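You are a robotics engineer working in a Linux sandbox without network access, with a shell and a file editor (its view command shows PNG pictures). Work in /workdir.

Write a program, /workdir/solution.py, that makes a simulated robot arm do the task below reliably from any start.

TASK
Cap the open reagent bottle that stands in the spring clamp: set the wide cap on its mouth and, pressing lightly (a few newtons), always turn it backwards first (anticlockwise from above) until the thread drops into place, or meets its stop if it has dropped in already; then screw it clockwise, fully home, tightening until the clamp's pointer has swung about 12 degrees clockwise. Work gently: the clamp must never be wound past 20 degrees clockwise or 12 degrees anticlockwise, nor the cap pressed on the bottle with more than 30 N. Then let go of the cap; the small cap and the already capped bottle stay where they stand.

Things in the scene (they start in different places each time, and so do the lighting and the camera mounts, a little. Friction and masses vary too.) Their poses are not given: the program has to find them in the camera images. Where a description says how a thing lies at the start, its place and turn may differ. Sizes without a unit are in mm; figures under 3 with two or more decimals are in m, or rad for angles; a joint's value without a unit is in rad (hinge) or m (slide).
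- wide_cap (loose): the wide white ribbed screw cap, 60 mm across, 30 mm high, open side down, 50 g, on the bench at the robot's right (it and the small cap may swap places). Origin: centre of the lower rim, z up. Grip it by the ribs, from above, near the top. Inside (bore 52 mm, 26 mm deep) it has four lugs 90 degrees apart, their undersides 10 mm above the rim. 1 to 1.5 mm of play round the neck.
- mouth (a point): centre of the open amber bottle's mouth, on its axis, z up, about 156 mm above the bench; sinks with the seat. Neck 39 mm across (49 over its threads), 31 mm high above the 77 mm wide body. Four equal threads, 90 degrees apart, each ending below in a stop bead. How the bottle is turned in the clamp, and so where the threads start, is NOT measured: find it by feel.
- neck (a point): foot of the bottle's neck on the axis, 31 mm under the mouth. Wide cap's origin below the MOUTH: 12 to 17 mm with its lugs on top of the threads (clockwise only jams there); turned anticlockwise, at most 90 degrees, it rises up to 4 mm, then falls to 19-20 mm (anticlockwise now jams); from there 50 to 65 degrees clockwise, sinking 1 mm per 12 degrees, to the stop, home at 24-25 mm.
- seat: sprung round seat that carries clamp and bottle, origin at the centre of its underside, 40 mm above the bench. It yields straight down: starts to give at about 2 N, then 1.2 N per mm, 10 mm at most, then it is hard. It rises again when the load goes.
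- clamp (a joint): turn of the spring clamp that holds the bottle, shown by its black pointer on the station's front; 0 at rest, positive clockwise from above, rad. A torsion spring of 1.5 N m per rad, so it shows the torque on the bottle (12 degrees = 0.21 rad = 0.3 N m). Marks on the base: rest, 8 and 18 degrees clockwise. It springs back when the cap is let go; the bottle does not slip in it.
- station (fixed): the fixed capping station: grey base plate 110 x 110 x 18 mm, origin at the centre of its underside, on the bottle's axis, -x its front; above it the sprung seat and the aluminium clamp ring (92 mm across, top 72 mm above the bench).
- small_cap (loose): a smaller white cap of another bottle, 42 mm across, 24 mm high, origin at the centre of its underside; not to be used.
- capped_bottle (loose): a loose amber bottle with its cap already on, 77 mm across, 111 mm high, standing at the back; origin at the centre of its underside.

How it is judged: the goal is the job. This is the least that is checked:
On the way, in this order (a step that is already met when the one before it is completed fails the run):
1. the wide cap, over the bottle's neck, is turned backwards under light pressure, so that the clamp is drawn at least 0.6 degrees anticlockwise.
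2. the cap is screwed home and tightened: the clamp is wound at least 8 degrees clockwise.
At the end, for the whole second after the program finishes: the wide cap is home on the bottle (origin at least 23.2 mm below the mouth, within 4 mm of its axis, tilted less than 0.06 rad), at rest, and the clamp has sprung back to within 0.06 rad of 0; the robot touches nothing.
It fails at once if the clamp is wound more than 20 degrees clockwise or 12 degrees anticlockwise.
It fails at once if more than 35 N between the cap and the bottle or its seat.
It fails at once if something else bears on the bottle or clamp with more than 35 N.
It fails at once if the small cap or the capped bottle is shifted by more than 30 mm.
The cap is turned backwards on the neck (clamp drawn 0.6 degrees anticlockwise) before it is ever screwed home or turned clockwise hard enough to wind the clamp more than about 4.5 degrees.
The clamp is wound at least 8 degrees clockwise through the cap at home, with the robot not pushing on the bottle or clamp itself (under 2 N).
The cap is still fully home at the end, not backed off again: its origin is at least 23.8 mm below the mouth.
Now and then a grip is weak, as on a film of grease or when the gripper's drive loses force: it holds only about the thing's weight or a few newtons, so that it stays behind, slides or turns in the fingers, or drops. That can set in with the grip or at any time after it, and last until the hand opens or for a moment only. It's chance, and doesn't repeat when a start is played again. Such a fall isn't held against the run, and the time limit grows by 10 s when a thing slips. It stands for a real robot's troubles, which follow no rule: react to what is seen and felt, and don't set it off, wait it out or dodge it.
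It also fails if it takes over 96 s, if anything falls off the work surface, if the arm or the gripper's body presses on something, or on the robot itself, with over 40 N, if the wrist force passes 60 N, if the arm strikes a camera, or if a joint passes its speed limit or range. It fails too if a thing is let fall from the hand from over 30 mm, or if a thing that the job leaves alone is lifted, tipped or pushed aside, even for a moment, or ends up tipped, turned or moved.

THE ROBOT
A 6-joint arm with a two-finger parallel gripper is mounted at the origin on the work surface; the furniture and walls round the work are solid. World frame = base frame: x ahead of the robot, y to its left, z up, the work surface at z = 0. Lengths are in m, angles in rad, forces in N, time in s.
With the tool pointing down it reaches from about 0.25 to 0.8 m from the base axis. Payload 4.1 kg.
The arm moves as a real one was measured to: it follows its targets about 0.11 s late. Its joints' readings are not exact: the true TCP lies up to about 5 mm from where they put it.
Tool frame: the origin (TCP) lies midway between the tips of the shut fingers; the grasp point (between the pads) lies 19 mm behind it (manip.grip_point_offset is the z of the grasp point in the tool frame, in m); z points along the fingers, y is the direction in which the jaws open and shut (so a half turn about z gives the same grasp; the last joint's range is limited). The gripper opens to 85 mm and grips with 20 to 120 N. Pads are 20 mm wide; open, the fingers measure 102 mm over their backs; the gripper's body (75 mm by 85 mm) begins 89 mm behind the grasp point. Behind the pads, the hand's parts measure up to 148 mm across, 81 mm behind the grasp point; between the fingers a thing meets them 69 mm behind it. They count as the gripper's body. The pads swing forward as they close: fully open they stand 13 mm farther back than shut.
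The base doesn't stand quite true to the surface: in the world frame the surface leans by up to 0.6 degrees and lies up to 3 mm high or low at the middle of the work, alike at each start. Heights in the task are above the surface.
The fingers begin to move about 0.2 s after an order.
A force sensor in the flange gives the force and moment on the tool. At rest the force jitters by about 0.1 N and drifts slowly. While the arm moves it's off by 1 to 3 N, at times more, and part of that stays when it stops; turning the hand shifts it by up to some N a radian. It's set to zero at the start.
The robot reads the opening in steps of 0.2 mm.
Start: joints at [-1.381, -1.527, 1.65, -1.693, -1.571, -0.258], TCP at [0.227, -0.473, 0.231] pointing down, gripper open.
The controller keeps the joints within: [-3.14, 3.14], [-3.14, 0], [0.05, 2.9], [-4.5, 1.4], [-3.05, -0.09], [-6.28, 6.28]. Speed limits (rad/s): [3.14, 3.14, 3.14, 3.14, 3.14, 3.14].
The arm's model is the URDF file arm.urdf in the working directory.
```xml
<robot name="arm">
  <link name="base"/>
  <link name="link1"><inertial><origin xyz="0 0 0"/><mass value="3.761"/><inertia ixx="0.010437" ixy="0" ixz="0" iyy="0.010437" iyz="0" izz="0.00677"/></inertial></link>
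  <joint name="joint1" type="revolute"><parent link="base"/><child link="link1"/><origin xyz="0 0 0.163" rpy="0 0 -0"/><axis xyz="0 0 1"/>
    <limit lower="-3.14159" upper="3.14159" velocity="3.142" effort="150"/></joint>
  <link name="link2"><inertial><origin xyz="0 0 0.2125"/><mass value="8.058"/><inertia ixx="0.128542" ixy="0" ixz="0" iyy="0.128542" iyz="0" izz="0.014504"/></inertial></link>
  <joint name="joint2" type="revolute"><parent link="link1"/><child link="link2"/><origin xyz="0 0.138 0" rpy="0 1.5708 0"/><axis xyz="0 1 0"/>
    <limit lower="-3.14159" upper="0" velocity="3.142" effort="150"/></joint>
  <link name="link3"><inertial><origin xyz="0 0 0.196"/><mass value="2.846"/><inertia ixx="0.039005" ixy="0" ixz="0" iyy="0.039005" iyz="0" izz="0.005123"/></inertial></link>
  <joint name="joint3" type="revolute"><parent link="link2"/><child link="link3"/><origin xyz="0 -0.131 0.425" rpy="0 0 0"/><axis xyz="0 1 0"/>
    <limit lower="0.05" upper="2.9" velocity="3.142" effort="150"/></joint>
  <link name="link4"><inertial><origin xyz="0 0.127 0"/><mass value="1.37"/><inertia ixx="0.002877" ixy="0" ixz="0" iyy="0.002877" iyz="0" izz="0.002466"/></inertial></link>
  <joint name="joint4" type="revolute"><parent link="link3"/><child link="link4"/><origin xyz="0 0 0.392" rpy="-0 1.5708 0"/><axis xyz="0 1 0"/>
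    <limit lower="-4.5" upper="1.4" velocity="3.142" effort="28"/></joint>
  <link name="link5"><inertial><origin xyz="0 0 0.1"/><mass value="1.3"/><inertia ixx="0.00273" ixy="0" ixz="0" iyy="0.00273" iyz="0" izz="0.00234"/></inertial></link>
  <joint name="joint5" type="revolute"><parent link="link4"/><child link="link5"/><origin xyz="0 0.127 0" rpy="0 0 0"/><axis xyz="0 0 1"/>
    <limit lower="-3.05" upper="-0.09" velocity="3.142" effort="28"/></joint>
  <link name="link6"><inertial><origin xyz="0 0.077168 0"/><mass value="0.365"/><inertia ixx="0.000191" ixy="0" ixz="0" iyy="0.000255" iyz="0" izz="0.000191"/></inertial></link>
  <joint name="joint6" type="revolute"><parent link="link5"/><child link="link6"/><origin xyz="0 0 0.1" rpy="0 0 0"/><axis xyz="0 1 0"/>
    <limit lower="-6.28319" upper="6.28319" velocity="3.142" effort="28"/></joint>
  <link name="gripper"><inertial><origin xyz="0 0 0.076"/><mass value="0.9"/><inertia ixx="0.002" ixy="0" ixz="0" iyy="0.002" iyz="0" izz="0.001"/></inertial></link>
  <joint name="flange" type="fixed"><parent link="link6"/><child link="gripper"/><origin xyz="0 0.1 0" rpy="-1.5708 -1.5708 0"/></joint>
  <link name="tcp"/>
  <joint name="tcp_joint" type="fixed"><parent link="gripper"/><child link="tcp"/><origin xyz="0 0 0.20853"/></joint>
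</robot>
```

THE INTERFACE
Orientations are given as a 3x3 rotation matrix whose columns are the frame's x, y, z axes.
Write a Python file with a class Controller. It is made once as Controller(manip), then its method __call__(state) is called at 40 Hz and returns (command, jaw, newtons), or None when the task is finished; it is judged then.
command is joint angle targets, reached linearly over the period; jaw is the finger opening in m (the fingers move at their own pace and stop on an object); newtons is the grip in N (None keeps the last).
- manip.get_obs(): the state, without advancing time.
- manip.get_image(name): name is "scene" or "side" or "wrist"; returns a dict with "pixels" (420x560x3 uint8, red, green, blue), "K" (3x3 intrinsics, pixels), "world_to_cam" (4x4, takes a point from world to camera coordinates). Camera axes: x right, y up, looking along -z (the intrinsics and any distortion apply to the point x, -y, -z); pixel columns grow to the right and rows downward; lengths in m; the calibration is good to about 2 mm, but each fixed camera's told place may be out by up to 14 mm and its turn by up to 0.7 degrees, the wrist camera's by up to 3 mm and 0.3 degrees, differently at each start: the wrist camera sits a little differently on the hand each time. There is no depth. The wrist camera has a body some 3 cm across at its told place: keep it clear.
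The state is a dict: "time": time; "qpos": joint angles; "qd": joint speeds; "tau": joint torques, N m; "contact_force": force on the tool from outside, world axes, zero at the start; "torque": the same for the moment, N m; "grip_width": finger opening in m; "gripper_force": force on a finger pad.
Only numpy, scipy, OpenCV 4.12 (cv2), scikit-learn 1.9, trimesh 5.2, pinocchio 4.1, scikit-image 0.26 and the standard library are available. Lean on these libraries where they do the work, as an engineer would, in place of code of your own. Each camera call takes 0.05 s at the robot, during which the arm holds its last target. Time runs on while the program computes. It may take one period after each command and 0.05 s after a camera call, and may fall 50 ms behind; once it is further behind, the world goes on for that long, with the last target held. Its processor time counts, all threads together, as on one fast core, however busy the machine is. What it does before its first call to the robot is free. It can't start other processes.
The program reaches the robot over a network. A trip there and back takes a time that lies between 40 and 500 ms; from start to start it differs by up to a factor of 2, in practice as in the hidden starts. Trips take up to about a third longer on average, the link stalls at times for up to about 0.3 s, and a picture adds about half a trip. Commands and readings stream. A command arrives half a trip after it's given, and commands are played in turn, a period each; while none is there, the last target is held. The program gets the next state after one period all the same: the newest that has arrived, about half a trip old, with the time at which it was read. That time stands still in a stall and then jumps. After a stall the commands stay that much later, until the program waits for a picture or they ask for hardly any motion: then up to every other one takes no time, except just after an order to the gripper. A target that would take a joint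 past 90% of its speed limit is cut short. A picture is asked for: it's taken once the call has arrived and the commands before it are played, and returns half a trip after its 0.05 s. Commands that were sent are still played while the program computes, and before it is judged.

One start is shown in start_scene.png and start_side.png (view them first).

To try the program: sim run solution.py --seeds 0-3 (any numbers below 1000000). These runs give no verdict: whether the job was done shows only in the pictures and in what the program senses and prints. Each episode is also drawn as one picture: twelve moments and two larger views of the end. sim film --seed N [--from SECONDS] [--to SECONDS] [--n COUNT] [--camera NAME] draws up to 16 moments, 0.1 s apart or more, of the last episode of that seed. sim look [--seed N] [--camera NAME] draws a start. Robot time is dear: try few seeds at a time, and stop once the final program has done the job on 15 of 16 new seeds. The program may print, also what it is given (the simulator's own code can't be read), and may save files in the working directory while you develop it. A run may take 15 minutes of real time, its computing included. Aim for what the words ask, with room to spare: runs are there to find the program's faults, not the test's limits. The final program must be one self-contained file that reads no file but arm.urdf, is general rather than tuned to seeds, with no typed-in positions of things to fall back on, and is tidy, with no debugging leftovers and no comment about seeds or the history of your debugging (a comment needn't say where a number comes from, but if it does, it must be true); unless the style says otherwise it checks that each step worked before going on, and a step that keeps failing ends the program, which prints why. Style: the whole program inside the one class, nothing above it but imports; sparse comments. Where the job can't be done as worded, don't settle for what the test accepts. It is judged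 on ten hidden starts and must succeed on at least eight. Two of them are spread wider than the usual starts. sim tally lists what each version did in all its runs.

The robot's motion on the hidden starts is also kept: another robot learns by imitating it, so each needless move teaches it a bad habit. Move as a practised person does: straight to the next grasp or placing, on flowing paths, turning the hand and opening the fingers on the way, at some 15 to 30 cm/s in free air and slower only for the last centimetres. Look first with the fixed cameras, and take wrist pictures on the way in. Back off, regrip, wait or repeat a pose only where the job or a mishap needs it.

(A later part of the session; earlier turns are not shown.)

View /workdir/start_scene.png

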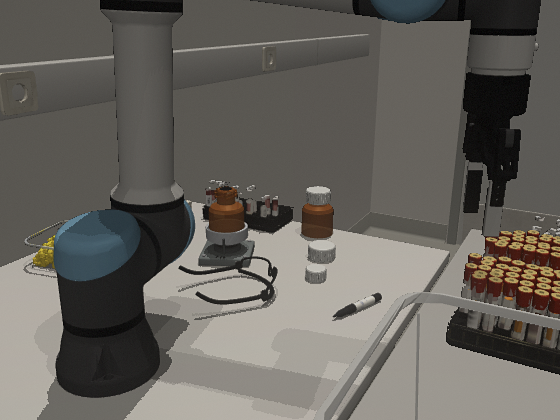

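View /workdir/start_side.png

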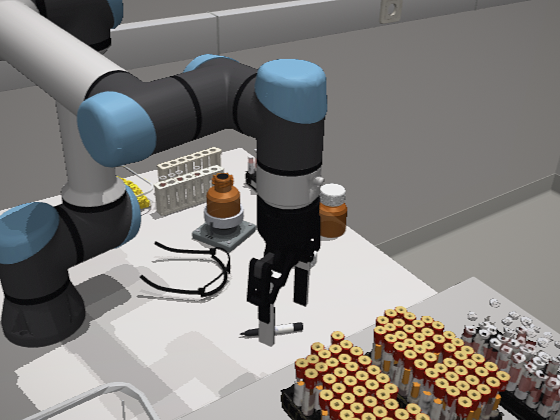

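```bash
cd /workdir; python dev/plot.py 17244 80736 12924; cat > dev/v.py <<'E'
from off import *
T=[]
for k in (80736,17244):
    d=pickle.load(open(f'data/run_{k}.pkl','rb'));P=d['pics'];c=make(P[2]['st'],P[2])
    v=view(c,P[3]);p,s=c.find_cap(v,np.r_[v['hand'][:2,3],0],(.06,.06,0));row=[draw(c,v,c.cap_outline(v,p,True)[0]+p,75,4)]
    v=view(c,P[4]);h=v['hand'];p,s=c.find_cap(v,h[:3,3]-[0,0,.005],(.006,.006,0.0081));m=c.find_mouth(v,c.spot_bottle(P[:2]));row.append(draw(c,v,c.cap_outline(v,p,True)[0]+p,75,4))
    v=view(c,P[5]);p,s=c.find_cap(v,m-[0,0,.016],(.006,.006,.0121));row.append(draw(c,v,c.cap_outline(v,p,True)[0]+p,75,4))
    T.append(np.hstack(row))
cv2.imwrite('pics/v.png',np.vstack(T))
for l in d['log'][::4]:
    if 4.0<l['st']['time']<8.8: print(round(l['st']['time'],2),l['ph'],l['pose'][:3]*1e3,l['st']['contact_force'],round(l['st']['grip_width']*1e3,1),round(l['st']['gripper_force'],1))
E
python dev/v.py
```

View /workdir/pics/v.png

View /workdir/pics/plot.png

```text
4.03 pick/move [ 589.62 -209.75   71.65] [0.26 6.61 0.42] 85.0 0.0
4.14 pick/move [ 586.83 -209.2    51.56] [-0.21  6.5   1.56] 85.0 0.0
4.24 pick/move [ 585.28 -208.91   32.84] [-0.14  6.39  1.16] 85.0 0.0
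4.33 pick/grip [ 584.43 -208.69   16.58] [0.1  6.35 0.66] 85.0 0.0
4.44 pick/grip [ 583.91 -208.5     4.71] [-0.33  6.56 -0.04] 85.0 0.0
4.54 pick/grip [ 583.99 -208.55    1.88] [-0.15  5.55  0.34] 85.0 0.0
4.63 pick/grip [ 584.11 -208.61    1.58] [-0.42  5.65  0.3 ] 85.0 0.0
4.74 pick/grip [ 584.14 -208.63    1.54] [-0.04  5.38  0.49] 71.6 0.0
4.84 set_on_bottle/move [ 584.26 -208.71    1.7 ] [-6.26 10.08 28.29] 56.9 29.6
4.94 set_on_bottle/move [ 584.56 -208.87    2.18] [-0.38  5.88  6.84] 56.5 34.7
5.03 set_on_bottle/move [ 584.54 -208.84    2.25] [0.59 5.46 3.28] 56.5 34.3
5.13 set_on_bottle/move [ 583.93 -208.48    4.42] [-0.48  5.75 -1.51] 56.5 34.1
5.24 set_on_bottle/move [ 583.77 -208.18   16.98] [-1.24  5.93 -1.69] 56.5 34.1
5.33 set_on_bottle/move [ 583.93 -207.58   35.68] [-1.35  5.73 -0.63] 56.5 34.1
5.44 set_on_bottle/move [ 583.88 -205.44   62.52] [-0.36  5.77 -0.54] 56.5 34.1
5.53 set_on_bottle/move [ 583.66 -202.07   86.62] [-0.96  5.91 -0.72] 56.5 34.1
5.64 set_on_bottle/move [ 583.02 -195.58  114.79] [-0.56  5.23 -0.44] 56.5 34.1
5.72 set_on_bottle/move [ 582.3  -188.19  135.74] [ 0.09  4.66 -0.21] 56.5 34.1
5.83 set_on_bottle/move [ 580.93 -174.31  160.91] [0.55 4.51 0.73] 57.3 20.3
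5.94 set_on_bottle/move [ 578.98 -154.39  181.29] [-0.32  4.48  1.01] 55.6 41.8
6.03 set_on_bottle/move [ 576.98 -134.23  192.18] [-0.18  5.86  2.1 ] 55.6 41.8
6.33 set_on_bottle/move [ 573.66 -104.89  198.01] [-0.84  5.85  0.01] 55.6 41.8
6.42 set_on_bottle/move [ 573.58 -104.57  197.99] [-0.9   5.31 -0.14] 55.6 41.8
6.53 set_on_bottle/move [ 573.17 -103.79  197.92] [-0.3   4.88  0.45] 55.6 41.8
6.62 set_on_bottle/move [570.48 -98.22 197.72] [0.51 4.33 0.6 ] 55.6 41.8
6.72 set_on_bottle/move [565.11 -86.84 197.24] [ 0.84  4.87 -0.61] 55.6 41.8
6.83 set_on_bottle/move [557.48 -70.61 195.69] [-0.18  4.93 -0.32] 55.6 41.8
6.92 set_on_bottle/move [550.29 -55.45 192.63] [-0.06  6.49 -0.09] 55.6 41.8
7.03 set_on_bottle/move [543.44 -40.96 186.99] [-0.99  5.55  0.2 ] 55.6 41.8
7.12 set_on_bottle/move [537.84 -29.18 177.11] [-0.6   6.36 -0.71] 55.6 41.8
7.22 set_on_bottle/lower/comply [535.1  -23.95 167.25] [-0.31  6.6  -0.84] 55.6 41.8
7.31 set_on_bottle/lower/comply [534.39 -22.66 162.33] [-0.76  5.7  -0.5 ] 55.6 41.8
7.41 set_on_bottle/lower/comply [534.35 -22.47 162.02] [-0.63  6.01 -0.02] 55.6 41.8
7.53 set_on_bottle/lower/comply [534.45 -22.47 160.69] [-0.31  5.94 -0.13] 55.6 41.8
7.62 set_on_bottle/lower/comply [534.36 -22.46 159.04] [-0.28  5.27  0.1 ] 55.6 41.9
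7.72 set_on_bottle/lower/comply [534.4  -22.48 158.01] [-0.07  6.05 -0.01] 55.6 41.9
7.83 set_on_bottle/lower/comply [534.37 -22.49 156.65] [-0.53  5.86 -0.05] 55.6 41.9
7.92 set_on_bottle/lower/comply [534.35 -22.49 155.43] [-0.69  5.24  0.1 ] 55.6 41.9
8.03 set_on_bottle/lower/comply [534.37 -22.5  154.29] [-0.46  5.67 -0.19] 55.6 41.9
8.12 set_on_bottle/lower/comply [534.37 -22.51 152.96] [-0.59  5.41 -0.4 ] 55.6 41.9
8.22 set_on_bottle/lower/comply [534.38 -22.5  151.81] [-0.25  5.1   0.61] 55.6 41.9
8.32 set_on_bottle/lower/comply [534.38 -22.52 150.51] [-0.06  4.79  0.07] 55.6 41.9
8.43 set_on_bottle/lower/comply [534.36 -22.52 149.2 ] [-0.41  5.36 -0.37] 55.6 41.9
8.52 set_on_bottle/lower/comply [534.37 -22.51 148.27] [-0.62  5.38  0.51] 55.6 41.9
8.62 set_on_bottle/lower/comply [534.5  -22.58 146.99] [-0.61  5.35  3.09] 55.6 42.1
8.71 screw_on/turn/turn/comply [534.54 -22.59 146.05] [-0.78  6.23  4.02] 55.6 42.2
```

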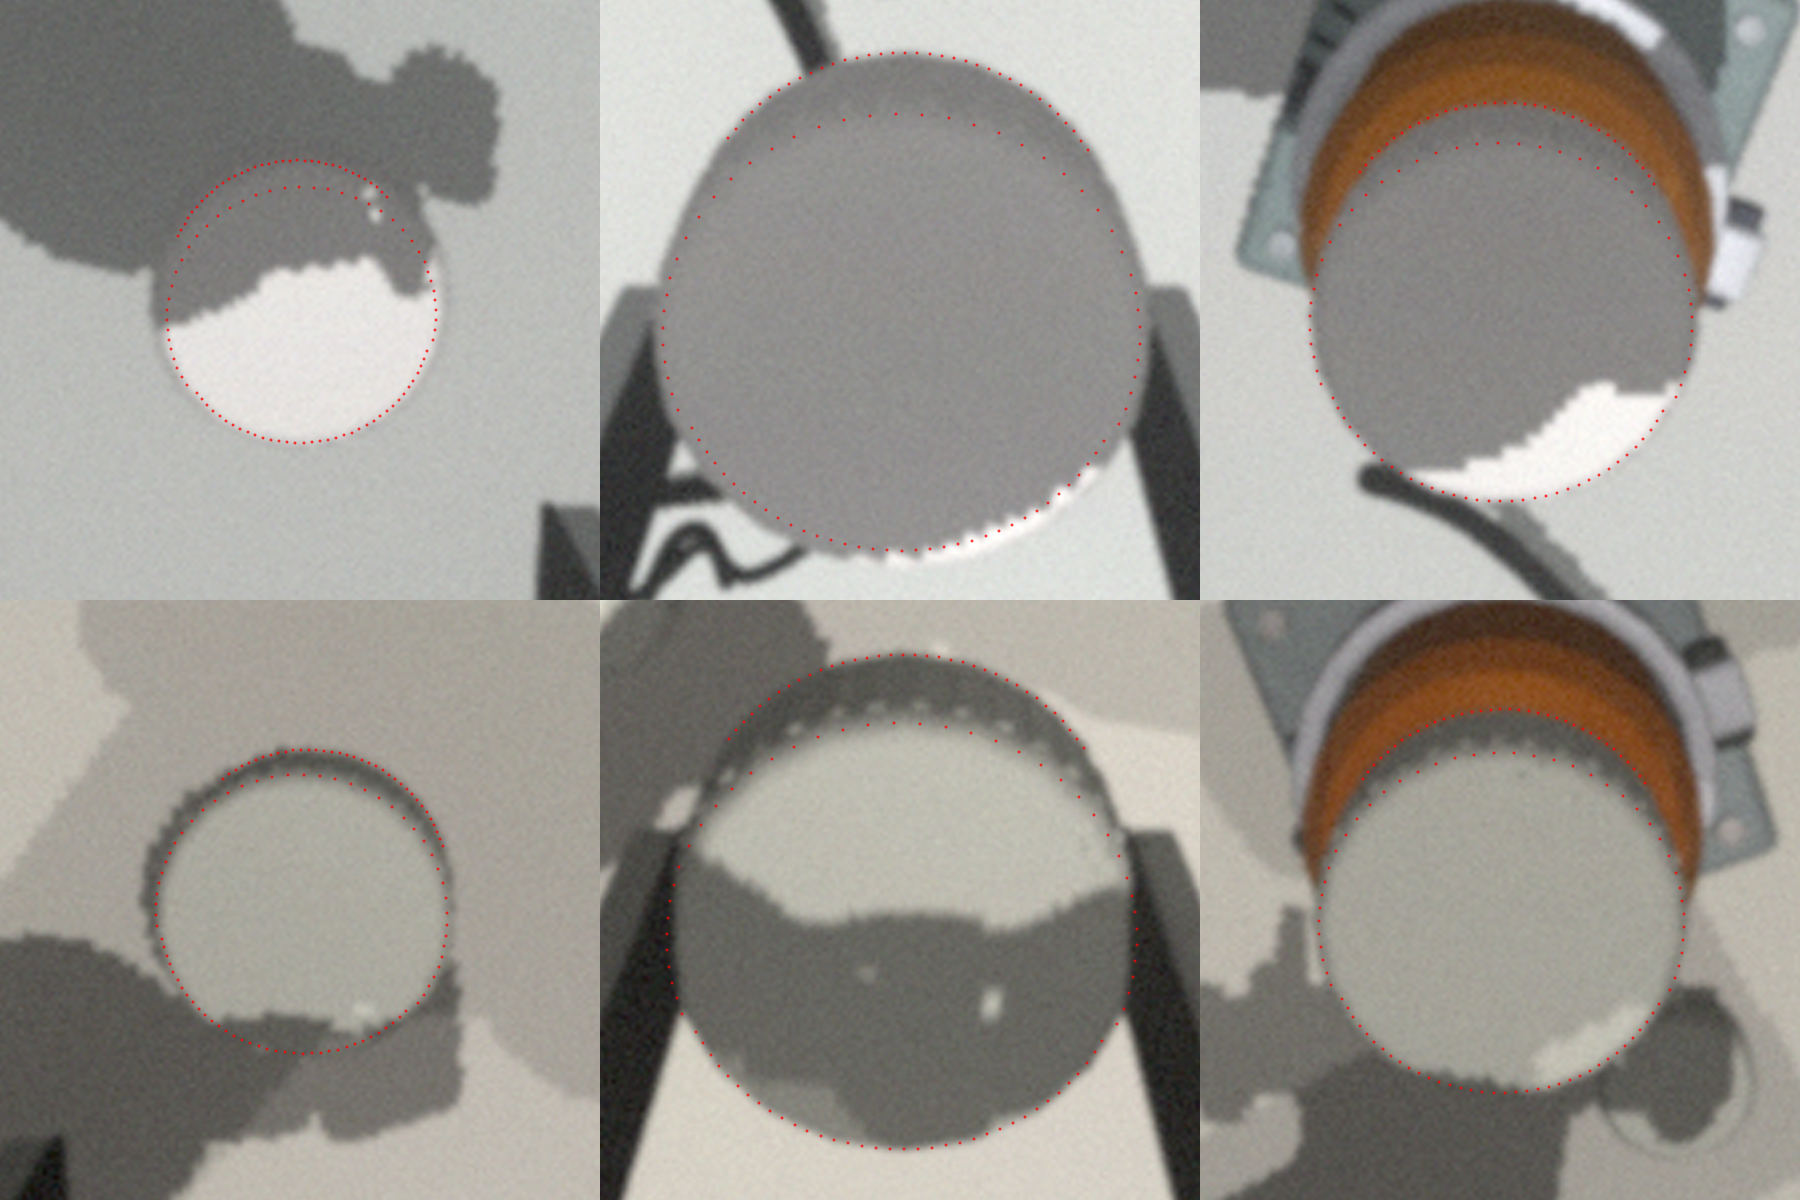

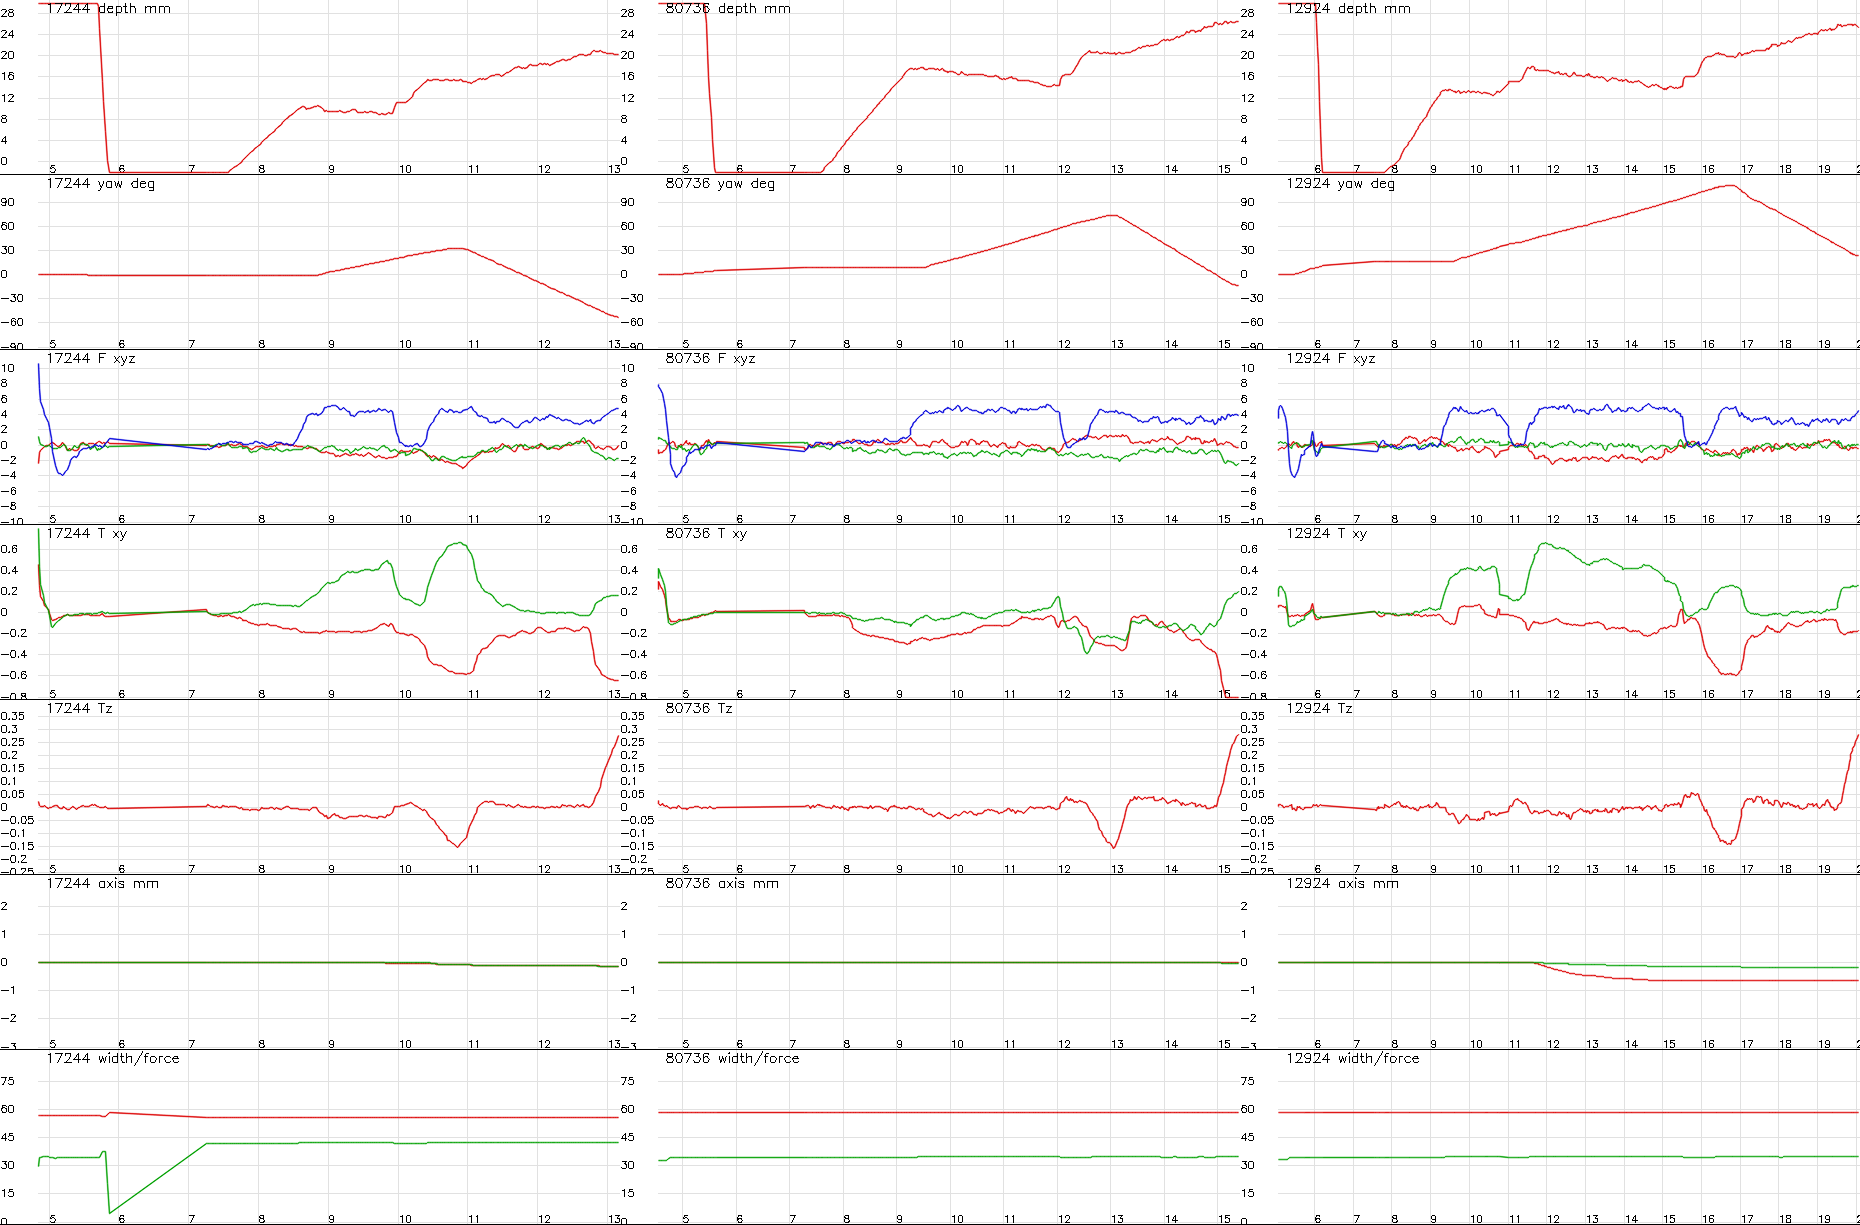

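```bash
cd /workdir; cat > dev/e1.py <<'E'
from ed import Ed
e=Ed()
e.rep("def fit_edges(self, view, image, outline, shift, prior, spread, reaches=(3.0, 2.0, 1.5)):","def fit_edges(self, view, image, outline, shift, prior, leeway, reaches):")
e.rep("on to the image's edges.\n","on to edges, within `leeway` of `prior`.\n")
e.rep('''            shift = least_squares(lambda x: np.r_[weight * miss(x), 0.3 * (x - prior) / spread], shift,
                                  loss="soft_l1", f_scale=0.3, x_scale=1e-3, max_nfev=12).x
''','''            shift = least_squares(lambda x: np.r_[weight * miss(x), (x - prior) / leeway],
                                  np.clip(shift, prior - 0.99 * leeway, prior + 0.99 * leeway),
                                  bounds=(prior - leeway, prior + leeway), loss="soft_l1", f_scale=0.3,
                                  x_scale=1e-3, max_nfev=12).x
''')
e.rep("np.zeros(3), 0.002, (2.0, 1.5))","np.zeros(3), 0.006, (2.0, 1.5))")
e.rep("np.array([0.01, 0.01, 0.001 + span[2]]), (2.0, 1.5))","np.array([0.02, 0.02, 0.006 + span[2]]), (2.0, 1.5))")
e.rep('''        centre, share = self.fit_edges(view, view["warmth"], self.circles(0, (self.BORE_R, 0.0, 0, 356, 90)),
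                                       start, start, 0.01)
''','''        centre, share = self.fit_edges(view, view["warmth"], self.circles(0, (self.BORE_R, 0.0, 0, 356, 90)),
                                       start, start, 0.03, (3.0, 2.0, 1.5))
''')
e.rep("round(14.0 / self.DT)","round(22.0 / self.DT)")
e.rep('''    def check_hold(self):''','''    def side_force(self):
        """Read from the tilting moment, whose zero is steadier than the force's."""
        load = self.load()
        return np.array([-load[4], load[3]]) / self.SENSOR_ARM

    def check_hold(self):''')
e.rep('''            # Sideways force is read from the tilting moment, whose zero is steadier than the force's.
            side = np.array([-load[4], load[3]]) / self.SENSOR_ARM
''','''            side = self.side_force()
''')
e.rep('''        goal[2] += np.clip(0.35 * (height - goal[2]), -0.025 * self.DT, 0.025 * self.DT)
''','''        goal[2] += self.DT * np.clip(14 * (height - goal[2]), -0.025, 0.025 if load[2] > 1.5 else 0.0)
''')
e.rep('''            limit = self.DT * (0.25 if torque > 0 and load[2] < 2.0 else 0.7)
            goal[3] += np.clip(0.35 * (yaw - goal[3]), -limit, limit)
''','''            fastest = 0.25 if torque > 0 and load[2] < 2.0 else 0.7  # slow while the thread is dropping in
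            goal[3] += self.DT * np.clip(14 * (yaw - goal[3]), -fastest, fastest)
''')
e.rep('''            if pressing:
''','''            if caught and np.linalg.norm(self.side_force()) > 6.0:  # it is round the neck already
                self.axis = (self.axis + 2 * centre) / 3
                return True
            if pressing:
''')
e.rep('''        raise self.Failure("the cap does not go over the bottle's neck" if self.axis is not None else "the mouth is not in sight")
''','''        raise self.Failure("the mouth is not in sight" if mouth is None else "the cap does not go over the neck")
''')
e.rep('''            raise self.Failure("the cap is not seen on the bottle")
''','''            raise self.Failure("the cap is not seen on the bottle")
        print("The bottle is capped")
''')
e.rep('''        guess = next((xy for _, xy in self.spot_caps(scene, self.CAP_R, self.CAP_H) if self.clear_of_bottles(xy, 0.06)), None)
''','''        caps = self.spot_caps(scene, self.CAP_R, self.CAP_H)
        guess = next((xy for _, xy in caps if self.clear_of_bottles(xy, 0.06)), None)
''')
e.rep('''        error = pin.SE3(pin.rpy.rpyToMatrix(0.0, 0.0, -self.HAND_EYE_TWIST), self.mount_error - [self.HAND_EYE_SHIFT, 0, 0])
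''','''        error = pin.SE3(pin.rpy.rpyToMatrix(0.0, 0.0, -self.HAND_EYE_TWIST),
                        self.mount_error - [self.HAND_EYE_SHIFT, 0, 0])
''')
e.rep('''            rows += [([s * half, y, tip - z], [0, 0, 1], [s, 0, 0]) for s in (-1, 1) for z in np.linspace(0.004, 0.033, 14)]
''','''            rows += [([s * half, y, tip - z], [0, 0, 1], [s, 0, 0])
                     for s in (-1, 1) for z in np.linspace(0.004, 0.033, 14)]
''')
e.rep('''                    return
                engaged, least''','''                    print(f"Screwed home: {np.degrees(turned):.0f} degrees, {self.load()[5]:.2f} N m")
                    return
                engaged, least''')
e.rep('''        """Returns''','') if False else None
e.save()
E
python dev/e1.py; cat > dev/v.py <<'E'
from off import *
import glob
for f in sorted(glob.glob('data/run_*.pkl')):
    d=pickle.load(open(f,'rb'));P=d['pics'];c=make(P[2]['st'],P[2])
    v=view(c,P[3]);p,s=c.find_cap(v,np.r_[v['hand'][:2,3],0],(.06,.06,0))
    ms=[m for m in (c.find_mouth(view(c,q),c.spot_bottle(P[:2])) for q in P[4:7] if q['name']=='wrist') if m is not None]
    print(f[9:-4],c.mount_error*1e3,p*1e3,round(float(s),2),ms[0]*1e3 if ms else None)
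E
python dev/v.py; awk 'length>120{print FILENAME": "FNR}' solution.py; cat solution.py
```

```text
12924 [ 1.15  3.61 -0.74] [590.16 -86.66  -4.63] 0.76 [489.45  84.66 151.45]
131 [-0.99 -1.1  -0.85] [ 524.75 -186.98   -4.88] 0.65 [429.86  72.1  151.96]
13410 [ 0.22  1.8  -2.64] [ 516.1  -252.92   -5.03] 0.64 [444.31  24.26 151.21]
17244 [-1.4   0.6  -0.28] [ 584.13 -208.66   -3.51] 0.68 [534.43 -22.54 151.72]
25868 [-1.86  1.38 -0.03] [ 603.84 -270.37   -3.41] 0.87 [417.93 106.56 151.56]
27857 [0.39 1.62 0.59] [ 470.4  -107.15   -1.63] 0.72 [454.42 127.25 150.74]
33516 [0.84 1.   1.98] [ 449.34 -148.25   -5.21] 0.66 [508.04 107.61 150.76]
40032 [2.36 1.63 0.88] [493.79 -89.28  -3.24] 0.7 [487.69  33.26 149.41]
4794 [ 0.9   3.56 -0.91] [ 410.37 -106.57   -6.  ] 0.72 [506.72  48.42 150.37]
51944 [-1.5  -0.97  0.97] [ 547.89 -151.94   -4.01] 0.73 [458.18  51.7  148.46]
54305 [-1.63  0.54  1.68] [ 493.04 -139.08   -3.79] 0.84 [470.16  49.56 153.24]
56106 [-1.    1.23 -1.48] [ 546.58 -176.73   -4.32] 0.76 [485.49  36.78 149.44]
59890 [-0.41 -0.07 -1.07] [ 491.18 -251.75   -4.58] 0.72 [459.33 201.86 150.21]
59932 [ 0.49  2.15 -0.68] [ 642.39 -217.2    -3.18] 0.67 [432.36 -67.69 152.93]
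6201 [ 0.42  0.97 -1.78] [ 446.16 -105.02    2.06] 0.47 [501.64 133.26 150.44]
6241 [ 0.15  0.21 -1.22] [ 609.02 -122.35    2.6 ] 0.68 [496.27 114.7  150.03]
76960 [ 0.6   1.14 -0.84] [ 581.86 -110.71   -3.1 ] 0.79 [486.38 119.6  152.51]
80736 [-1.05  0.2  -0.61] [ 523.03 -144.58   -6.  ] 0.56 [425.06 158.24 151.87]
87382 [-0.9   2.22  0.03] [ 547.65 -234.55   -2.56] 0.72 [503.79 -12.61 153.12]
91484 [1.4  0.6  2.26] [ 641.16 -247.46    1.14] 0.76 [476.1  191.34 151.15]
93036 [-1.37  1.77 -1.44] [ 427.65 -100.77   -5.33] 0.75 [420.92  49.38 150.06]
98606 [-2.1   1.9   0.47] [ 567.99 -292.06   -3.65] 0.82 [445.05  71.37 151.  ]
import cv2
import numpy as np
import pinocchio as pin
from scipy import ndimage
from scipy.optimize import least_squares


class Controller:
    """Caps the bottle in the spring clamp. Hand poses are (x, y, z, yaw) of the TCP, tool down."""

    DT = 0.025
    OPEN, SHUT, GRIP = 0.085, 0.045, 32.0
    CAP_R, CAP_H = 0.030, 0.030
    SMALL_R, SMALL_H = 0.021, 0.024
    MOUTH_Z, BORE_R, BODY_R = 0.156, 0.01315, 0.0385
    GRASP_Z, LOOK_Z = 0.005, 0.125  # TCP above the cap's rim
    HAND_EYE_TWIST, HAND_EYE_SHIFT = -0.008, 0.0008  # about the tool's z, along its x
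    SENSOR_ARM = 0.21
    SEAT_PRELOAD, SEAT_RATE, CLAMP_RATE = 2.0, 1200.0, 1.5
    PRESS, BACK_TORQUE, TIGHT_TORQUE = 4.5, 0.125, 0.28
    OVER_THREADS, DROPPED, HOME = 0.0075, 0.0195, 0.0245  # rim below the mouth

    class Failure(Exception):
        pass

    class Dropped(Exception):
        pass

    def __init__(self, manip):
        self.manip = manip
        self.model = pin.buildModelFromUrdf("arm.urdf")
        self.data = self.model.createData()
        self.tcp = self.model.getFrameId("tcp")
        self.jaw = self.OPEN
        self.goal = self.mount = self.mount_error = None
        self.mouth = self.axis = self.bench = self.step = None
        self.bottles, self.small_caps = [], []
        self.held = None  # centre of the gripped cap's rim in the tool frame
        self.wrench, self.zero, self.drift = np.zeros(6), np.zeros(6), np.zeros((2, 6))
        self.sweep = []
        self.steps = self.job()

    def __call__(self, state):
        self.state = state
        if self.goal is None:
            self.q = np.array(state["qpos"], float)
            hand = self.fk(self.q)
            self.goal = np.r_[hand[:3, 3], np.arctan2(hand[1, 0], hand[0, 0])]
        self.wrench += 0.4 * (np.r_[state["contact_force"], state["torque"]] - self.wrench)
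        last = self.goal.copy()
        try:
            next(self.steps)
        except StopIteration:
            return None
        except self.Failure as why:
            print("Stopped:", why)
            return None
        self.step = self.goal - last
        self.q = self.ik(self.goal)
        return self.q, self.jaw, self.GRIP

    # Kinematics and motion

    def fk(self, q):
        pin.framesForwardKinematics(self.model, self.data, np.asarray(q, float))
        return self.data.oMf[self.tcp].homogeneous.copy()

    def ik(self, pose):
        q, turn = self.q.copy(), self.hand_axes(pose[3])
        for _ in range(3):
            now = self.fk(q)
            miss = np.r_[pose[:3] - now[:3, 3], pin.log3(turn @ now[:3, :3].T)]
            jac = pin.computeFrameJacobian(self.model, self.data, q, self.tcp, pin.LOCAL_WORLD_ALIGNED)
            q += jac.T @ np.linalg.solve(jac @ jac.T + 1e-4 * np.eye(6), miss)
        return q

    @staticmethod
    def hand_axes(yaw):
        return pin.rpy.rpyToMatrix(np.pi, 0.0, yaw)

    @staticmethod
    def wrap(angle):
        return (angle + np.pi) % (2 * np.pi) - np.pi

    def pose(self):
        now = self.fk(self.state["qpos"])
        yaw = self.goal[3] + self.wrap(np.arctan2(now[1, 0], now[0, 0]) - self.goal[3])
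        return np.r_[now[:3, 3], yaw]

    def wait(self, seconds):
        for _ in range(round(seconds / self.DT)):
            yield

    def move(self, target, via=(), speed=0.28, end_speed=0.0):
        """Follow the Bezier curve with control points `via`, turning the hand on the way."""
        start, target = self.goal.copy(), np.asarray(target, float)
        u = np.linspace(0, 1, 200)[:, None]
        curve = [start[:3], *map(np.asarray, via), target[:3]]
        while len(curve) > 1:
            curve = [(1 - u) * a + u * b for a, b in zip(curve, curve[1:])]
        along = np.r_[0, np.cumsum(np.linalg.norm(np.diff(curve[0], axis=0), axis=1) + 1e-9)]
        length, turn = along[-1], target[3] - start[3]
        seconds = max(1.35 * length / speed, 2.6 * np.sqrt(length), 0.75 * abs(turn), 0.3)
        t = np.linspace(0, 1, int(seconds / self.DT) + 1)[1:]
        rate = np.sin(np.pi / 2 * np.minimum(np.minimum(t, 1 - t) / 0.27, 1)) ** 2
        rate = np.where(t > 0.5, np.maximum(rate, end_speed * seconds * 0.73 / length), rate)
        for share in np.cumsum(rate) / rate.sum():
            place = [np.interp(share * length, along, c) for c in curve[0].T]
            self.goal = np.r_[place, start[3] + share * turn]
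            yield
            self.tare()
            self.check_hold()

    def brake(self):
        step = self.step
        for share in np.linspace(1, 0, 8):
            self.goal = self.goal + share * step
            yield

    # Force sensing

    def load(self):
        yaw = self.pose()[3]
        return self.wrench - np.array([np.cos(yaw), np.sin(yaw)]) @ self.drift - self.zero

    def tare(self):
        if self.held is None:
            self.sweep.append(np.r_[self.pose()[3], self.wrench])
        self.zero += 0.1 * self.load()

    def learn_drift(self):
        """The sensor's zero moves as a sinusoid of the hand's yaw; fit it to the readings in free air."""
        sweep = np.array(self.sweep)
        basis = np.c_[np.cos(sweep[:, 0]), np.sin(sweep[:, 0])]
        basis -= basis.mean(0)
        before = self.load()
        self.drift = np.linalg.solve(basis.T @ basis + 0.3 * np.eye(2), basis.T @ sweep[:, 1:])
        self.zero += self.load() - before

    def side_force(self):
        """Read from the tilting moment, whose zero is steadier than the force's."""
        load = self.load()
        return np.array([-load[4], load[3]]) / self.SENSOR_ARM

    def check_hold(self):
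        if self.held is not None and self.state["grip_width"] < 2 * self.CAP_R - 0.009:
            raise self.Dropped

    # Image tools

    @staticmethod
    def project(view, points):
        t, k = view["world_to_cam"], view["K"]
        c = points @ t[:3, :3].T + t[:3, 3]
        return np.stack([k[0, 2] - k[0, 0] * c[..., 0] / c[..., 2],
                         k[1, 2] + k[1, 1] * c[..., 1] / c[..., 2]], -1)

    @staticmethod
    def eye(view):
        return np.linalg.inv(view["world_to_cam"])[:3, 3]

    def ray(self, view, pixel):
        x, y, _ = np.linalg.solve(view["K"], [*pixel, 1.0])
        d = view["world_to_cam"][:3, :3].T @ [x, -y, -1.0]
        return d / np.linalg.norm(d)

    @staticmethod
    def sample(image, uv):
        return cv2.remap(image, uv.astype(np.float32), None, cv2.INTER_LINEAR, borderMode=cv2.BORDER_REPLICATE)

    @staticmethod
    def arc(radius, z, first, last, count):
        a = np.radians(np.linspace(first, last, count))
        return np.c_[radius * np.cos(a), radius * np.sin(a), np.full(count, z)]

    @staticmethod
    def amber(view):
        hue, sat, val = cv2.split(cv2.cvtColor(view["pixels"], cv2.COLOR_RGB2HSV))
        return (hue >= 6) & (hue <= 20) & (sat > 110) & (val > 25)

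    @staticmethod
    def peaks(places, score, count, apart):
        score, found = score.copy(), []
        for _ in range(count):
            i = score.argmax()
            found.append((score[i], places[i]))
            score[np.linalg.norm(places - places[i], axis=1) < apart] = -np.inf
        return found

    def normals(self, view, points, along, outward):
        uv = self.project(view, points)
        n = (self.project(view, points + 1e-4 * along) - uv)[:, ::-1] * [1, -1]
        n *= np.sign(np.sum(n * (self.project(view, points + 1e-4 * outward) - uv), 1))[:, None]
        return uv, n / np.linalg.norm(n, axis=1, keepdims=True)

    def fit_edges(self, view, image, outline, shift, prior, leeway, reaches):
        """Shift an outline (points, tangents, outward directions) on to edges, within `leeway` of `prior`.

        One channel must brighten outwards; with several, any change counts.
        Returns the shift and the share of the outline that lies on an edge.
        """
        points, along, outward = outline
        rows = np.arange(len(points))
        for reach in reaches:
            uv, n = self.normals(view, points + shift, along, outward)
            s = np.arange(-reach - 1, reach + 1.01, 0.25)
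            profile = np.mean([self.sample(image, (uv + t * n[:, ::-1] * [1, -1])[:, None] + s[:, None] * n[:, None])
                               for t in (-2, -1, 0, 1, 2)], 0)
            slope = 4 * ndimage.gaussian_filter1d(profile, 2, axis=1, order=1)
            if slope.ndim == 3:
                slope = np.linalg.norm(slope, axis=2)
            i = slope[:, 4:-4].argmax(1) + 4
            a, b, c = slope[rows, i - 1], slope[rows, i], slope[rows, i + 1]
            weight = np.clip(b / 2.0, 0, 1) * (b >= np.maximum(a, c))
            fine = np.clip(0.5 * (c - a) / np.maximum(2 * b - a - c, 1e-6), -0.5, 0.5)
            edge = uv + (s[i] + 0.25 * fine)[:, None] * n

            def miss(x):
                return np.sum((self.project(view, points + x) - edge) * n, 1)

            shift = least_squares(lambda x: np.r_[weight * miss(x), (x - prior) / leeway],
                                  np.clip(shift, prior - 0.99 * leeway, prior + 0.99 * leeway),
                                  bounds=(prior - leeway, prior + leeway), loss="soft_l1", f_scale=0.3,
                                  x_scale=1e-3, max_nfev=12).x
        return shift, np.mean((np.abs(miss(shift)) < 0.8) & (weight > 0.4))

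    # Fixed cameras

    def bench_grid(self):
        xy = np.mgrid[0.2:0.85:0.005, -0.45:0.4:0.005].reshape(2, -1).T
        reach = np.linalg.norm(xy, axis=1)
        return xy[(reach > 0.25) & (reach < 0.82)]

    def probe(self, view, image, xy, *arcs):
        """Mean of the image over a pattern of points stood at each xy, its x axis towards the camera."""
        pattern = np.vstack(arcs)
        d = self.eye(view)[:2] - xy
        d /= np.linalg.norm(d, axis=1, keepdims=True)
        x = xy[:, :1] + d[:, :1] * pattern[:, 0] - d[:, 1:] * pattern[:, 1]
        y = xy[:, 1:] + d[:, 1:] * pattern[:, 0] + d[:, :1] * pattern[:, 1]
        points = np.stack([x, y, np.broadcast_to(pattern[:, 2], x.shape)], -1)
        return self.sample(image, self.project(view, points)).mean(1)

    def spot_bottle(self, views):
        """Rough mouth of the open bottle: an amber body and neck above a grey ring."""
        arc, grid, seen = self.arc, self.bench_grid(), []
        for view in views:
            mask = cv2.GaussianBlur(self.amber(view).astype(np.float32), (0, 0), 1.0)
            body = self.probe(view, mask, grid, *[arc(self.BODY_R, z, -70, 70, 4) for z in (0.08, 0.11)])
            xy, body = grid[body > 0.25], body[body > 0.25]
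            if len(xy):
                neck = self.probe(view, mask, xy, *[arc(0.02, z, -60, 60, 3) for z in (0.132, 0.142, 0.152)])
                ring = self.probe(view, mask, xy, arc(0.046, 0.064, -50, 50, 5))
                beside = self.probe(view, mask, xy, arc(0.046, 0.095, -90, 90, 2), arc(0.046, 0.11, -90, 90, 2),
                                    arc(0.033, 0.152, -90, 90, 2), arc(0.028, 0.16, 130, 230, 3))
                seen += [(s, p, view) for s, p in self.peaks(xy, body + neck - ring - beside, 2, 0.08) if s > 0.8]
        groups = [[a] for a in seen]
        groups += [[a, b] for i, a in enumerate(seen) for b in seen[:i]
                   if a[2] is not b[2] and np.linalg.norm(a[1] - b[1]) < 0.085]
        if not groups:
            return None
        lhs, rhs = np.diag([0.0, 0.0, 10.0]), np.array([0.0, 0.0, 10.0 * self.MOUTH_Z])
        for score, xy, view in max(groups, key=lambda g: sum(a[0] - 0.7 for a in g) + 3 * max(a[0] for a in g)):
            point = np.r_[xy, self.MOUTH_Z]
            d = point - self.eye(view)
            across = (score - 0.7) ** 2 * (np.eye(3) - np.outer(d, d) / (d @ d))
            lhs, rhs = lhs + across, rhs + across @ point
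        return np.linalg.solve(lhs, rhs)

    def spot_amber(self, view):
        """Rough places where an amber bottle may be standing on the bench."""
        arc, grid, mask = self.arc, self.bench_grid(), self.amber(view).astype(np.float32)
        body = self.probe(view, mask, grid, *[arc(self.BODY_R, z, -70, 70, 4) for z in (0.005, 0.07)])
        score = body - self.probe(view, mask, grid, arc(self.BODY_R, -0.008, -40, 40, 3))
        return [xy for s, xy in self.peaks(grid, score, 2, 0.08) if s > 0.5]

    def spot_caps(self, view, r, h):
        """Scored rough places of a cap of this size, best first: a smooth pale top over a ribbed side."""
        arc = self.arc
        log = np.log(view["pixels"].astype(np.float32) + 10)
        light = log.mean(2)
        ribs = np.minimum(np.abs(cv2.Sobel(light, -1, 2, 0, ksize=1)) / 0.12, 1)
        edge = np.minimum(np.hypot(cv2.Sobel(log, -1, 1, 0), cv2.Sobel(log, -1, 0, 1)).max(2) / 0.32, 1)
        tint = np.clip((np.ptp(log, axis=2) - 0.35) / 0.2, 0, 1)
        maps = np.dstack([ribs, edge, tint, light]).astype(np.float32)

        def score(xy):
            side = self.probe(view, maps, xy, arc(r, h / 4, -70, 70, 7), arc(r, 0.65 * h, -70, 70, 7)).T
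            top = self.probe(view, maps, xy, arc(0.3 * r, h, 0, 240, 3), arc(0.6 * r, h, 0, 315, 8)).T
            lines = [self.probe(view, edge, xy, a) for a in (
                arc(r, h, 100, 260, 7), arc(r, h, -70, 70, 7), arc(r, 0, -80, 80, 7), arc(r, h / 2, -90, 90, 2))]
            out = self.probe(view, maps, xy, arc(r + 0.012, h + 0.003, 110, 250, 3), arc(r + 0.008, -0.006, -70, 70, 5),
< truncated lines 315-378 >
            points, along, outward = (a[::thin] for a in self.cap_outline(view, centre, True))
            axes = [np.arange(-(s // d), s // d + 1) * d for s, d in zip(span, step)]
            places = centre + np.stack(np.meshgrid(*axes), -1).reshape(-1, 3)
            nx, ny = self.normals(view, points + centre, along, outward)[1].T[..., None].astype(np.float32)
            g = self.sample(slope, self.project(view, places[:, None] + points))
            across = np.linalg.norm(g[..., :2] * nx + g[..., 2:] * ny, axis=2)
            askew = np.linalg.norm(g[..., :2] * ny - g[..., 2:] * nx, axis=2)
            return places, np.clip((across - 2 * askew) / (across + 0.25), 0, 1).mean(1)

        starts = self.peaks(*search(guess, span, (0.0015, 0.0015, 0.004), 3), 4, 0.004)
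        score, start = max((self.peaks(*search(p, (0.002, 0.002, 0.0041), (0.0006, 0.0006, 0.002), 1), 1, 0)[0]
                            for _, p in starts), key=lambda f: f[0])
        rim, _ = self.fit_edges(view, image, self.cap_outline(view, start), start, np.r_[start[:2], guess[2]],
                                np.array([0.02, 0.02, 0.006 + span[2]]), (2.0, 1.5))
        return rim, score

    def find_mouth(self, view, guess):
        """The mouth shows as a dark disc in an amber ring. Returns its centre, or None."""
        places = guess + np.mgrid[-0.09:0.09:0.002, -0.09:0.09:0.002, 0:1].reshape(3, -1).T
        ring, disc = (self.sample(view["warmth"], self.project(view, places[:, None] + self.arc(r, 0, 0, 330, 12)))
                      for r in (self.BORE_R + 0.0035, self.BORE_R - 0.0035))
        contrast = ring.min(1) - disc.max(1)
        start = places[contrast.argmax()]
        centre, share = self.fit_edges(view, view["warmth"], self.circles(0, (self.BORE_R, 0.0, 0, 356, 90)),
                                       start, start, 0.03, (3.0, 2.0, 1.5))
        return centre if contrast.max() > 8 and share > 0.7 else None

    # The job

    def job(self):
        scene, side = self.manip.get_image("scene"), self.manip.get_image("side")
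        self.wrist_view()
        self.mouth = self.spot_bottle([scene, side])
        if self.mouth is None:
            raise self.Failure("the open bottle is not in sight")
        self.bottles = self.spot_amber(scene)
        caps = self.spot_caps(scene, self.CAP_R, self.CAP_H)
        guess = next((xy for _, xy in caps if self.clear_of_bottles(xy, 0.06)), None)
        self.small_caps = [xy for _, xy in self.spot_caps(scene, self.SMALL_R, self.SMALL_H)[:3]
                           if guess is None or np.linalg.norm(xy - guess) > 0.04]
        on_bottle = False
        for _ in range(4):
            try:
                if on_bottle:
                    yield from self.regrip(self.goal[3])
                else:
                    yield from self.pick(guess)
                    yield from self.set_on_bottle()
                yield from self.screw_on()
                yield from self.let_go()
                return
            except self.Dropped:
                print("The cap slipped out of the fingers")
                on_bottle, guess = yield from self.after_drop()
        raise self.Failure("the cap keeps slipping out of the fingers")

    def clear_of_bottles(self, xy, distance):
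        return all(np.linalg.norm(xy - bottle) > distance for bottle in [self.mouth[:2], *self.bottles])

    def yaw_towards_bottle(self, xy):
        d = self.mouth[:2] - xy
        return np.arctan2(d[1], d[0])

    def grasp_yaw(self, xy):
        """As near as the fingers' clearance allows to the yaw at which the camera leads the way to the bottle."""
        turns = np.radians(np.arange(-90, 91, 5))
        yaws, cost = self.yaw_towards_bottle(xy) + turns, np.abs(turns + 0.05)
        jaws = np.c_[-np.sin(yaws), np.cos(yaws)]
        obstacles = [(place, self.BODY_R + 0.02, 0.056) for place in [self.mouth[:2], *self.bottles]]
        obstacles += [(place, self.SMALL_R + 0.013, 0.041) for place in self.small_caps]
        for place, radius, half_span in obstacles:
            nearest = xy + np.clip(jaws @ (place - xy), -half_span, half_span)[:, None] * jaws
            cost += 100 * np.maximum(0.025 + radius - np.linalg.norm(place - nearest, axis=1), 0)
        return yaws[cost.argmin()]

    def cap_places(self, guess):
        """Where to look for the cap: the guess, then what fresh fixed-camera pictures show."""
        tried = [] if guess is None else [guess]
        yield from tried
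        found = [f for name in ("scene", "side")
                 for f in self.spot_caps(self.manip.get_image(name), self.CAP_R, self.CAP_H)]
        for score, xy in sorted(found, key=lambda f: -f[0])[:4]:
            if score > 0.95 and self.clear_of_bottles(xy, 0.07) and all(np.linalg.norm(xy - t) > 0.04 for t in tried):
                tried.append(xy)
                yield xy

    def pick(self, guess):
        for xy in self.cap_places(guess):
            yaw, via = self.grasp_yaw(xy), []
            if np.linalg.norm(xy - self.goal[:2]) > 0.06:
                via = [[*xy, 0.23]] if self.goal[2] > 0.19 else [[*self.goal[:2], 0.26], [*xy, 0.26]]
            yield from self.move([*xy, self.LOOK_Z, yaw], via)
            rim, score = self.find_cap(self.wrist_view(), np.r_[xy, 0.0], (0.06, 0.06, 0.0))
            if 0.27 < score < 0.55 and self.clear_of_bottles(rim[:2], 0.075):  # faint, as in the arm's shadow
                yield from self.move([*rim[:2], 0.06, yaw], [[*rim[:2], 0.1]])
                rim, score = self.find_cap(self.wrist_view(), np.r_[rim[:2], 0.0], (0.04, 0.04, 0.0))
            if score > 0.36 and self.clear_of_bottles(rim[:2], 0.075):
                break
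        else:
            raise self.Failure("the wide cap is not to be found standing clear on the bench")
        self.bench = np.clip(rim[2], -0.005, 0.003)
        yield from self.move([*rim[:2], self.bench + self.GRASP_Z, yaw], [[*rim[:2], 0.7 * self.goal[2]]])
        self.learn_drift()
        yield from self.grip(np.array([0.0, 0.0, self.GRASP_Z]))

    def grip(self, held):
        for _ in range(3):
            self.jaw = self.SHUT
            for _ in range(round(1.3 / self.DT)):
                yield
                width = self.state["grip_width"]
                if width < 2 * self.CAP_R - 0.009:
                    raise self.Dropped
                if width < 2 * self.CAP_R + 0.002 and self.state["gripper_force"] > 0.6 * self.GRIP:
                    self.held = held
                    return
            yield from self.open_hand()
        raise self.Failure("the fingers do not get a firm grip on the cap")

    def open_hand(self):
        self.jaw, self.held = self.OPEN, None
        for _ in range(round(2.0 / self.DT)):
            yield
            if self.state["grip_width"] > 2 * self.CAP_R + 0.006:
                return
        raise self.Failure("the fingers do not open")

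    def after_drop(self):
        """Whether the lost cap sits on the neck, and otherwise a guess at its place if it fell only a little."""
        self.jaw, self.held = self.OPEN, None
        lost = self.pose()
        yield from self.brake()
        if lost[2] < 0.06:
            return False, lost[:2]
        if np.linalg.norm(self.goal[:2] - self.mouth[:2]) < 0.03:
            yield from self.move([*self.mouth[:2], self.mouth[2] + 0.04, self.goal[3]])
            return self.cap_on_bottle() is not None, None
        yield from self.wait(0.5)
        return False, None

    def cap_on_bottle(self):
        rim, score = self.find_cap(self.wrist_view(), self.mouth - [0, 0, 0.014], (0.006, 0.006, 0.0121))
        return rim if score > 0.45 else None

    def set_on_bottle(self):
        yaw = self.yaw_towards_bottle(self.goal[:2])
        ahead = np.array([np.cos(yaw), np.sin(yaw), 0.0])
        for back in (0.0, 0.03, 0.06):
            look = self.mouth + [0, 0, 0.042 + back] - (0.085 + back / 2) * ahead
            yield from self.move([*look, yaw], [[*self.goal[:2], look[2]]])
            view = self.wrist_view()
            mouth = self.find_mouth(view, self.mouth)
            if mouth is None:
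                continue
            axes, origin = view["hand"][:3, :3], view["hand"][:3, 3]
            rim, score = self.find_cap(view, origin + axes @ self.held, (0.006, 0.006, 0.0081))
            held = axes.T @ (rim - origin) * [1, 0, 1] if score > 0.45 else self.held.copy()
            # The height above the grasp is steadier than the heights seen, unless the cap has moved.
            expected = self.GRASP_Z + self.bench + self.MOUTH_Z - mouth[2]
            if abs(held[2] - expected) < 0.005:
                held[2] = expected
            self.mouth, self.axis, self.held = mouth, mouth[:2].copy(), held
            over = mouth - self.hand_axes(yaw) @ self.held
            yield from self.move([*over + [0, 0, 0.003], yaw], [[*over[:2], self.goal[2]]], end_speed=0.025)
            if (yield from self.lower()):
                return
        raise self.Failure("the mouth is not in sight" if mouth is None else "the cap does not go over the neck")

    def lower(self):
        """Press the cap down on to the threads; if it catches above them, slide it round in a small spiral."""
        centre, angle, caught = self.axis.copy(), 0.0, False
        for _ in range(round(10.0 / self.DT)):
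            depth, pressing = self.depth(), self.load()[2] > 3.0
            if depth < -0.002 and not caught:
                self.tare()
            if depth > self.HOME or (pressing and depth > self.OVER_THREADS):
                return True
            if caught and np.linalg.norm(self.side_force()) > 6.0:  # it is round the neck already
                self.axis = (self.axis + 2 * centre) / 3
                return True
            if pressing:
                angle += self.DT * min(6.0, 22 / (angle + 1e-3))
                self.axis = centre + 0.00025 * angle * np.array([np.cos(angle), np.sin(angle)])
                caught = True
                if angle > 16:
                    break
            elif caught and self.load()[2] < 1.5:
                now = self.pose()
                self.axis, caught = now[:2] + (self.hand_axes(now[3]) @ self.held)[:2], False
            yield from self.comply()
        return False

    def depth(self):
        """How far the cap's rim is below the mouth, allowing for the seat's yield."""
        sunk = np.clip((self.load()[2] - self.SEAT_PRELOAD) / self.SEAT_RATE, 0, 0.01)
        return self.mouth[2] - sunk - (self.pose()[2] - self.held[2])

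    def comply(self, torque=0.0):
        """One period of pressing lightly, giving way sideways and turning (anticlockwise if torque > 0).

        The target never leads the last reading by more than the springs need to reach the wanted
        force and torque, so neither is overrun however late the readings come.
        """
        now, load, goal = self.pose(), self.load(), self.goal.copy()
        height = now[2] + (load[2] - self.PRESS) / self.SEAT_RATE
        goal[2] += self.DT * np.clip(14 * (height - goal[2]), -0.025, 0.025 if load[2] > 1.5 else 0.0)
        if torque:
            yaw = now[3] + (torque + load[5]) / self.CLAMP_RATE
            fastest = 0.25 if torque > 0 and load[2] < 2.0 else 0.7  # slow while the thread is dropping in
            goal[3] += self.DT * np.clip(14 * (yaw - goal[3]), -fastest, fastest)
        if abs(load[5]) < 0.08:
            side = self.side_force()
            size = np.linalg.norm(side) + 1e-9
            self.axis = self.axis + side / size * np.clip(0.0004 * (size - 2.0), 0, 0.002) * self.DT
            # Drift changes the twist far more slowly than winding the clamp does.
            creep = 0.05 * abs(self.step[3])
            self.zero[5] += np.clip(load[5], -creep, creep)
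        goal[:2] = self.axis - (self.hand_axes(goal[3]) @ self.held)[:2]
        self.goal = goal
        yield
        self.check_hold()

    def turn(self, torque, most, deepest, least=0.0):
        """Turn until the clamp pushes back with `torque`.

        Returns "stop", "early" (met resistance within `least` radians) or "slip", and the angle turned.
        """
        way, start = np.sign(torque), self.pose()[3]
        free = 0.0
        for _ in range(round(22.0 / self.DT)):
            yield from self.comply(torque + way * 0.04)
            turned, resistance = way * (self.pose()[3] - start), -way * self.load()[5]
            if resistance < 0.09:
                free = turned
            if resistance > 0.11 and turned < least:
                return "early", turned
            if resistance > abs(torque):
                return "stop", turned
            winding = way < 0 and turned - free > abs(torque) / self.CLAMP_RATE + 0.15
            if winding or turned > most or self.depth() > deepest or self.state["gripper_force"] < 0.3 * self.GRIP:
                break
        return "slip", turned

    def screw_on(self):
        engaged, least, home_yaw = False, 0.0, self.goal[3]
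        for _ in range(6):
            if not engaged:
                result, turned = yield from self.turn(self.BACK_TORQUE, np.radians(125),
                                                      max(self.DROPPED, self.depth()) + 0.006)
                engaged, least = result == "stop", np.radians(40)
            if engaged:
                result, turned = yield from self.turn(-self.TIGHT_TORQUE, np.radians(105), self.depth() + 0.01, least)
                if result == "stop" and (self.depth() > self.HOME - 0.0045 or turned > np.radians(80)):
                    print(f"Screwed home: {np.degrees(turned):.0f} degrees, {self.load()[5]:.2f} N m")
                    return
                engaged, least = result == "slip", 0.0
            if result == "slip":
                print("The cap slipped in the fingers")
                yield from self.regrip(home_yaw)
        raise self.Failure("the cap does not screw home")

    def regrip(self, yaw):
        """Take a fresh hold of the cap where it sits on the neck."""
        yield from self.open_hand()
        yield from self.move([*self.mouth[:2], self.mouth[2] - self.DROPPED + self.GRASP_Z, yaw])
        rim = self.cap_on_bottle()
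        if rim is None:
            rim = self.mouth - [0, 0, self.DROPPED]
        if abs(rim[2] + self.GRASP_Z - self.goal[2]) > 0.005:
            yield from self.move([*self.mouth[:2], rim[2] + self.GRASP_Z, yaw])
        for _ in range(8):
            self.tare()
            yield
        self.axis = self.mouth[:2].copy()
        yield from self.grip(np.array([0.0, 0.0, self.goal[2] - rim[2]]))
        yield from self.lower()

    def let_go(self):
        yield from self.open_hand()
        yield from self.move(self.goal + [0, 0, 0.06, 0])
        if self.cap_on_bottle() is None:
            raise self.Failure("the cap is not seen on the bottle")
        print("The bottle is capped")
```

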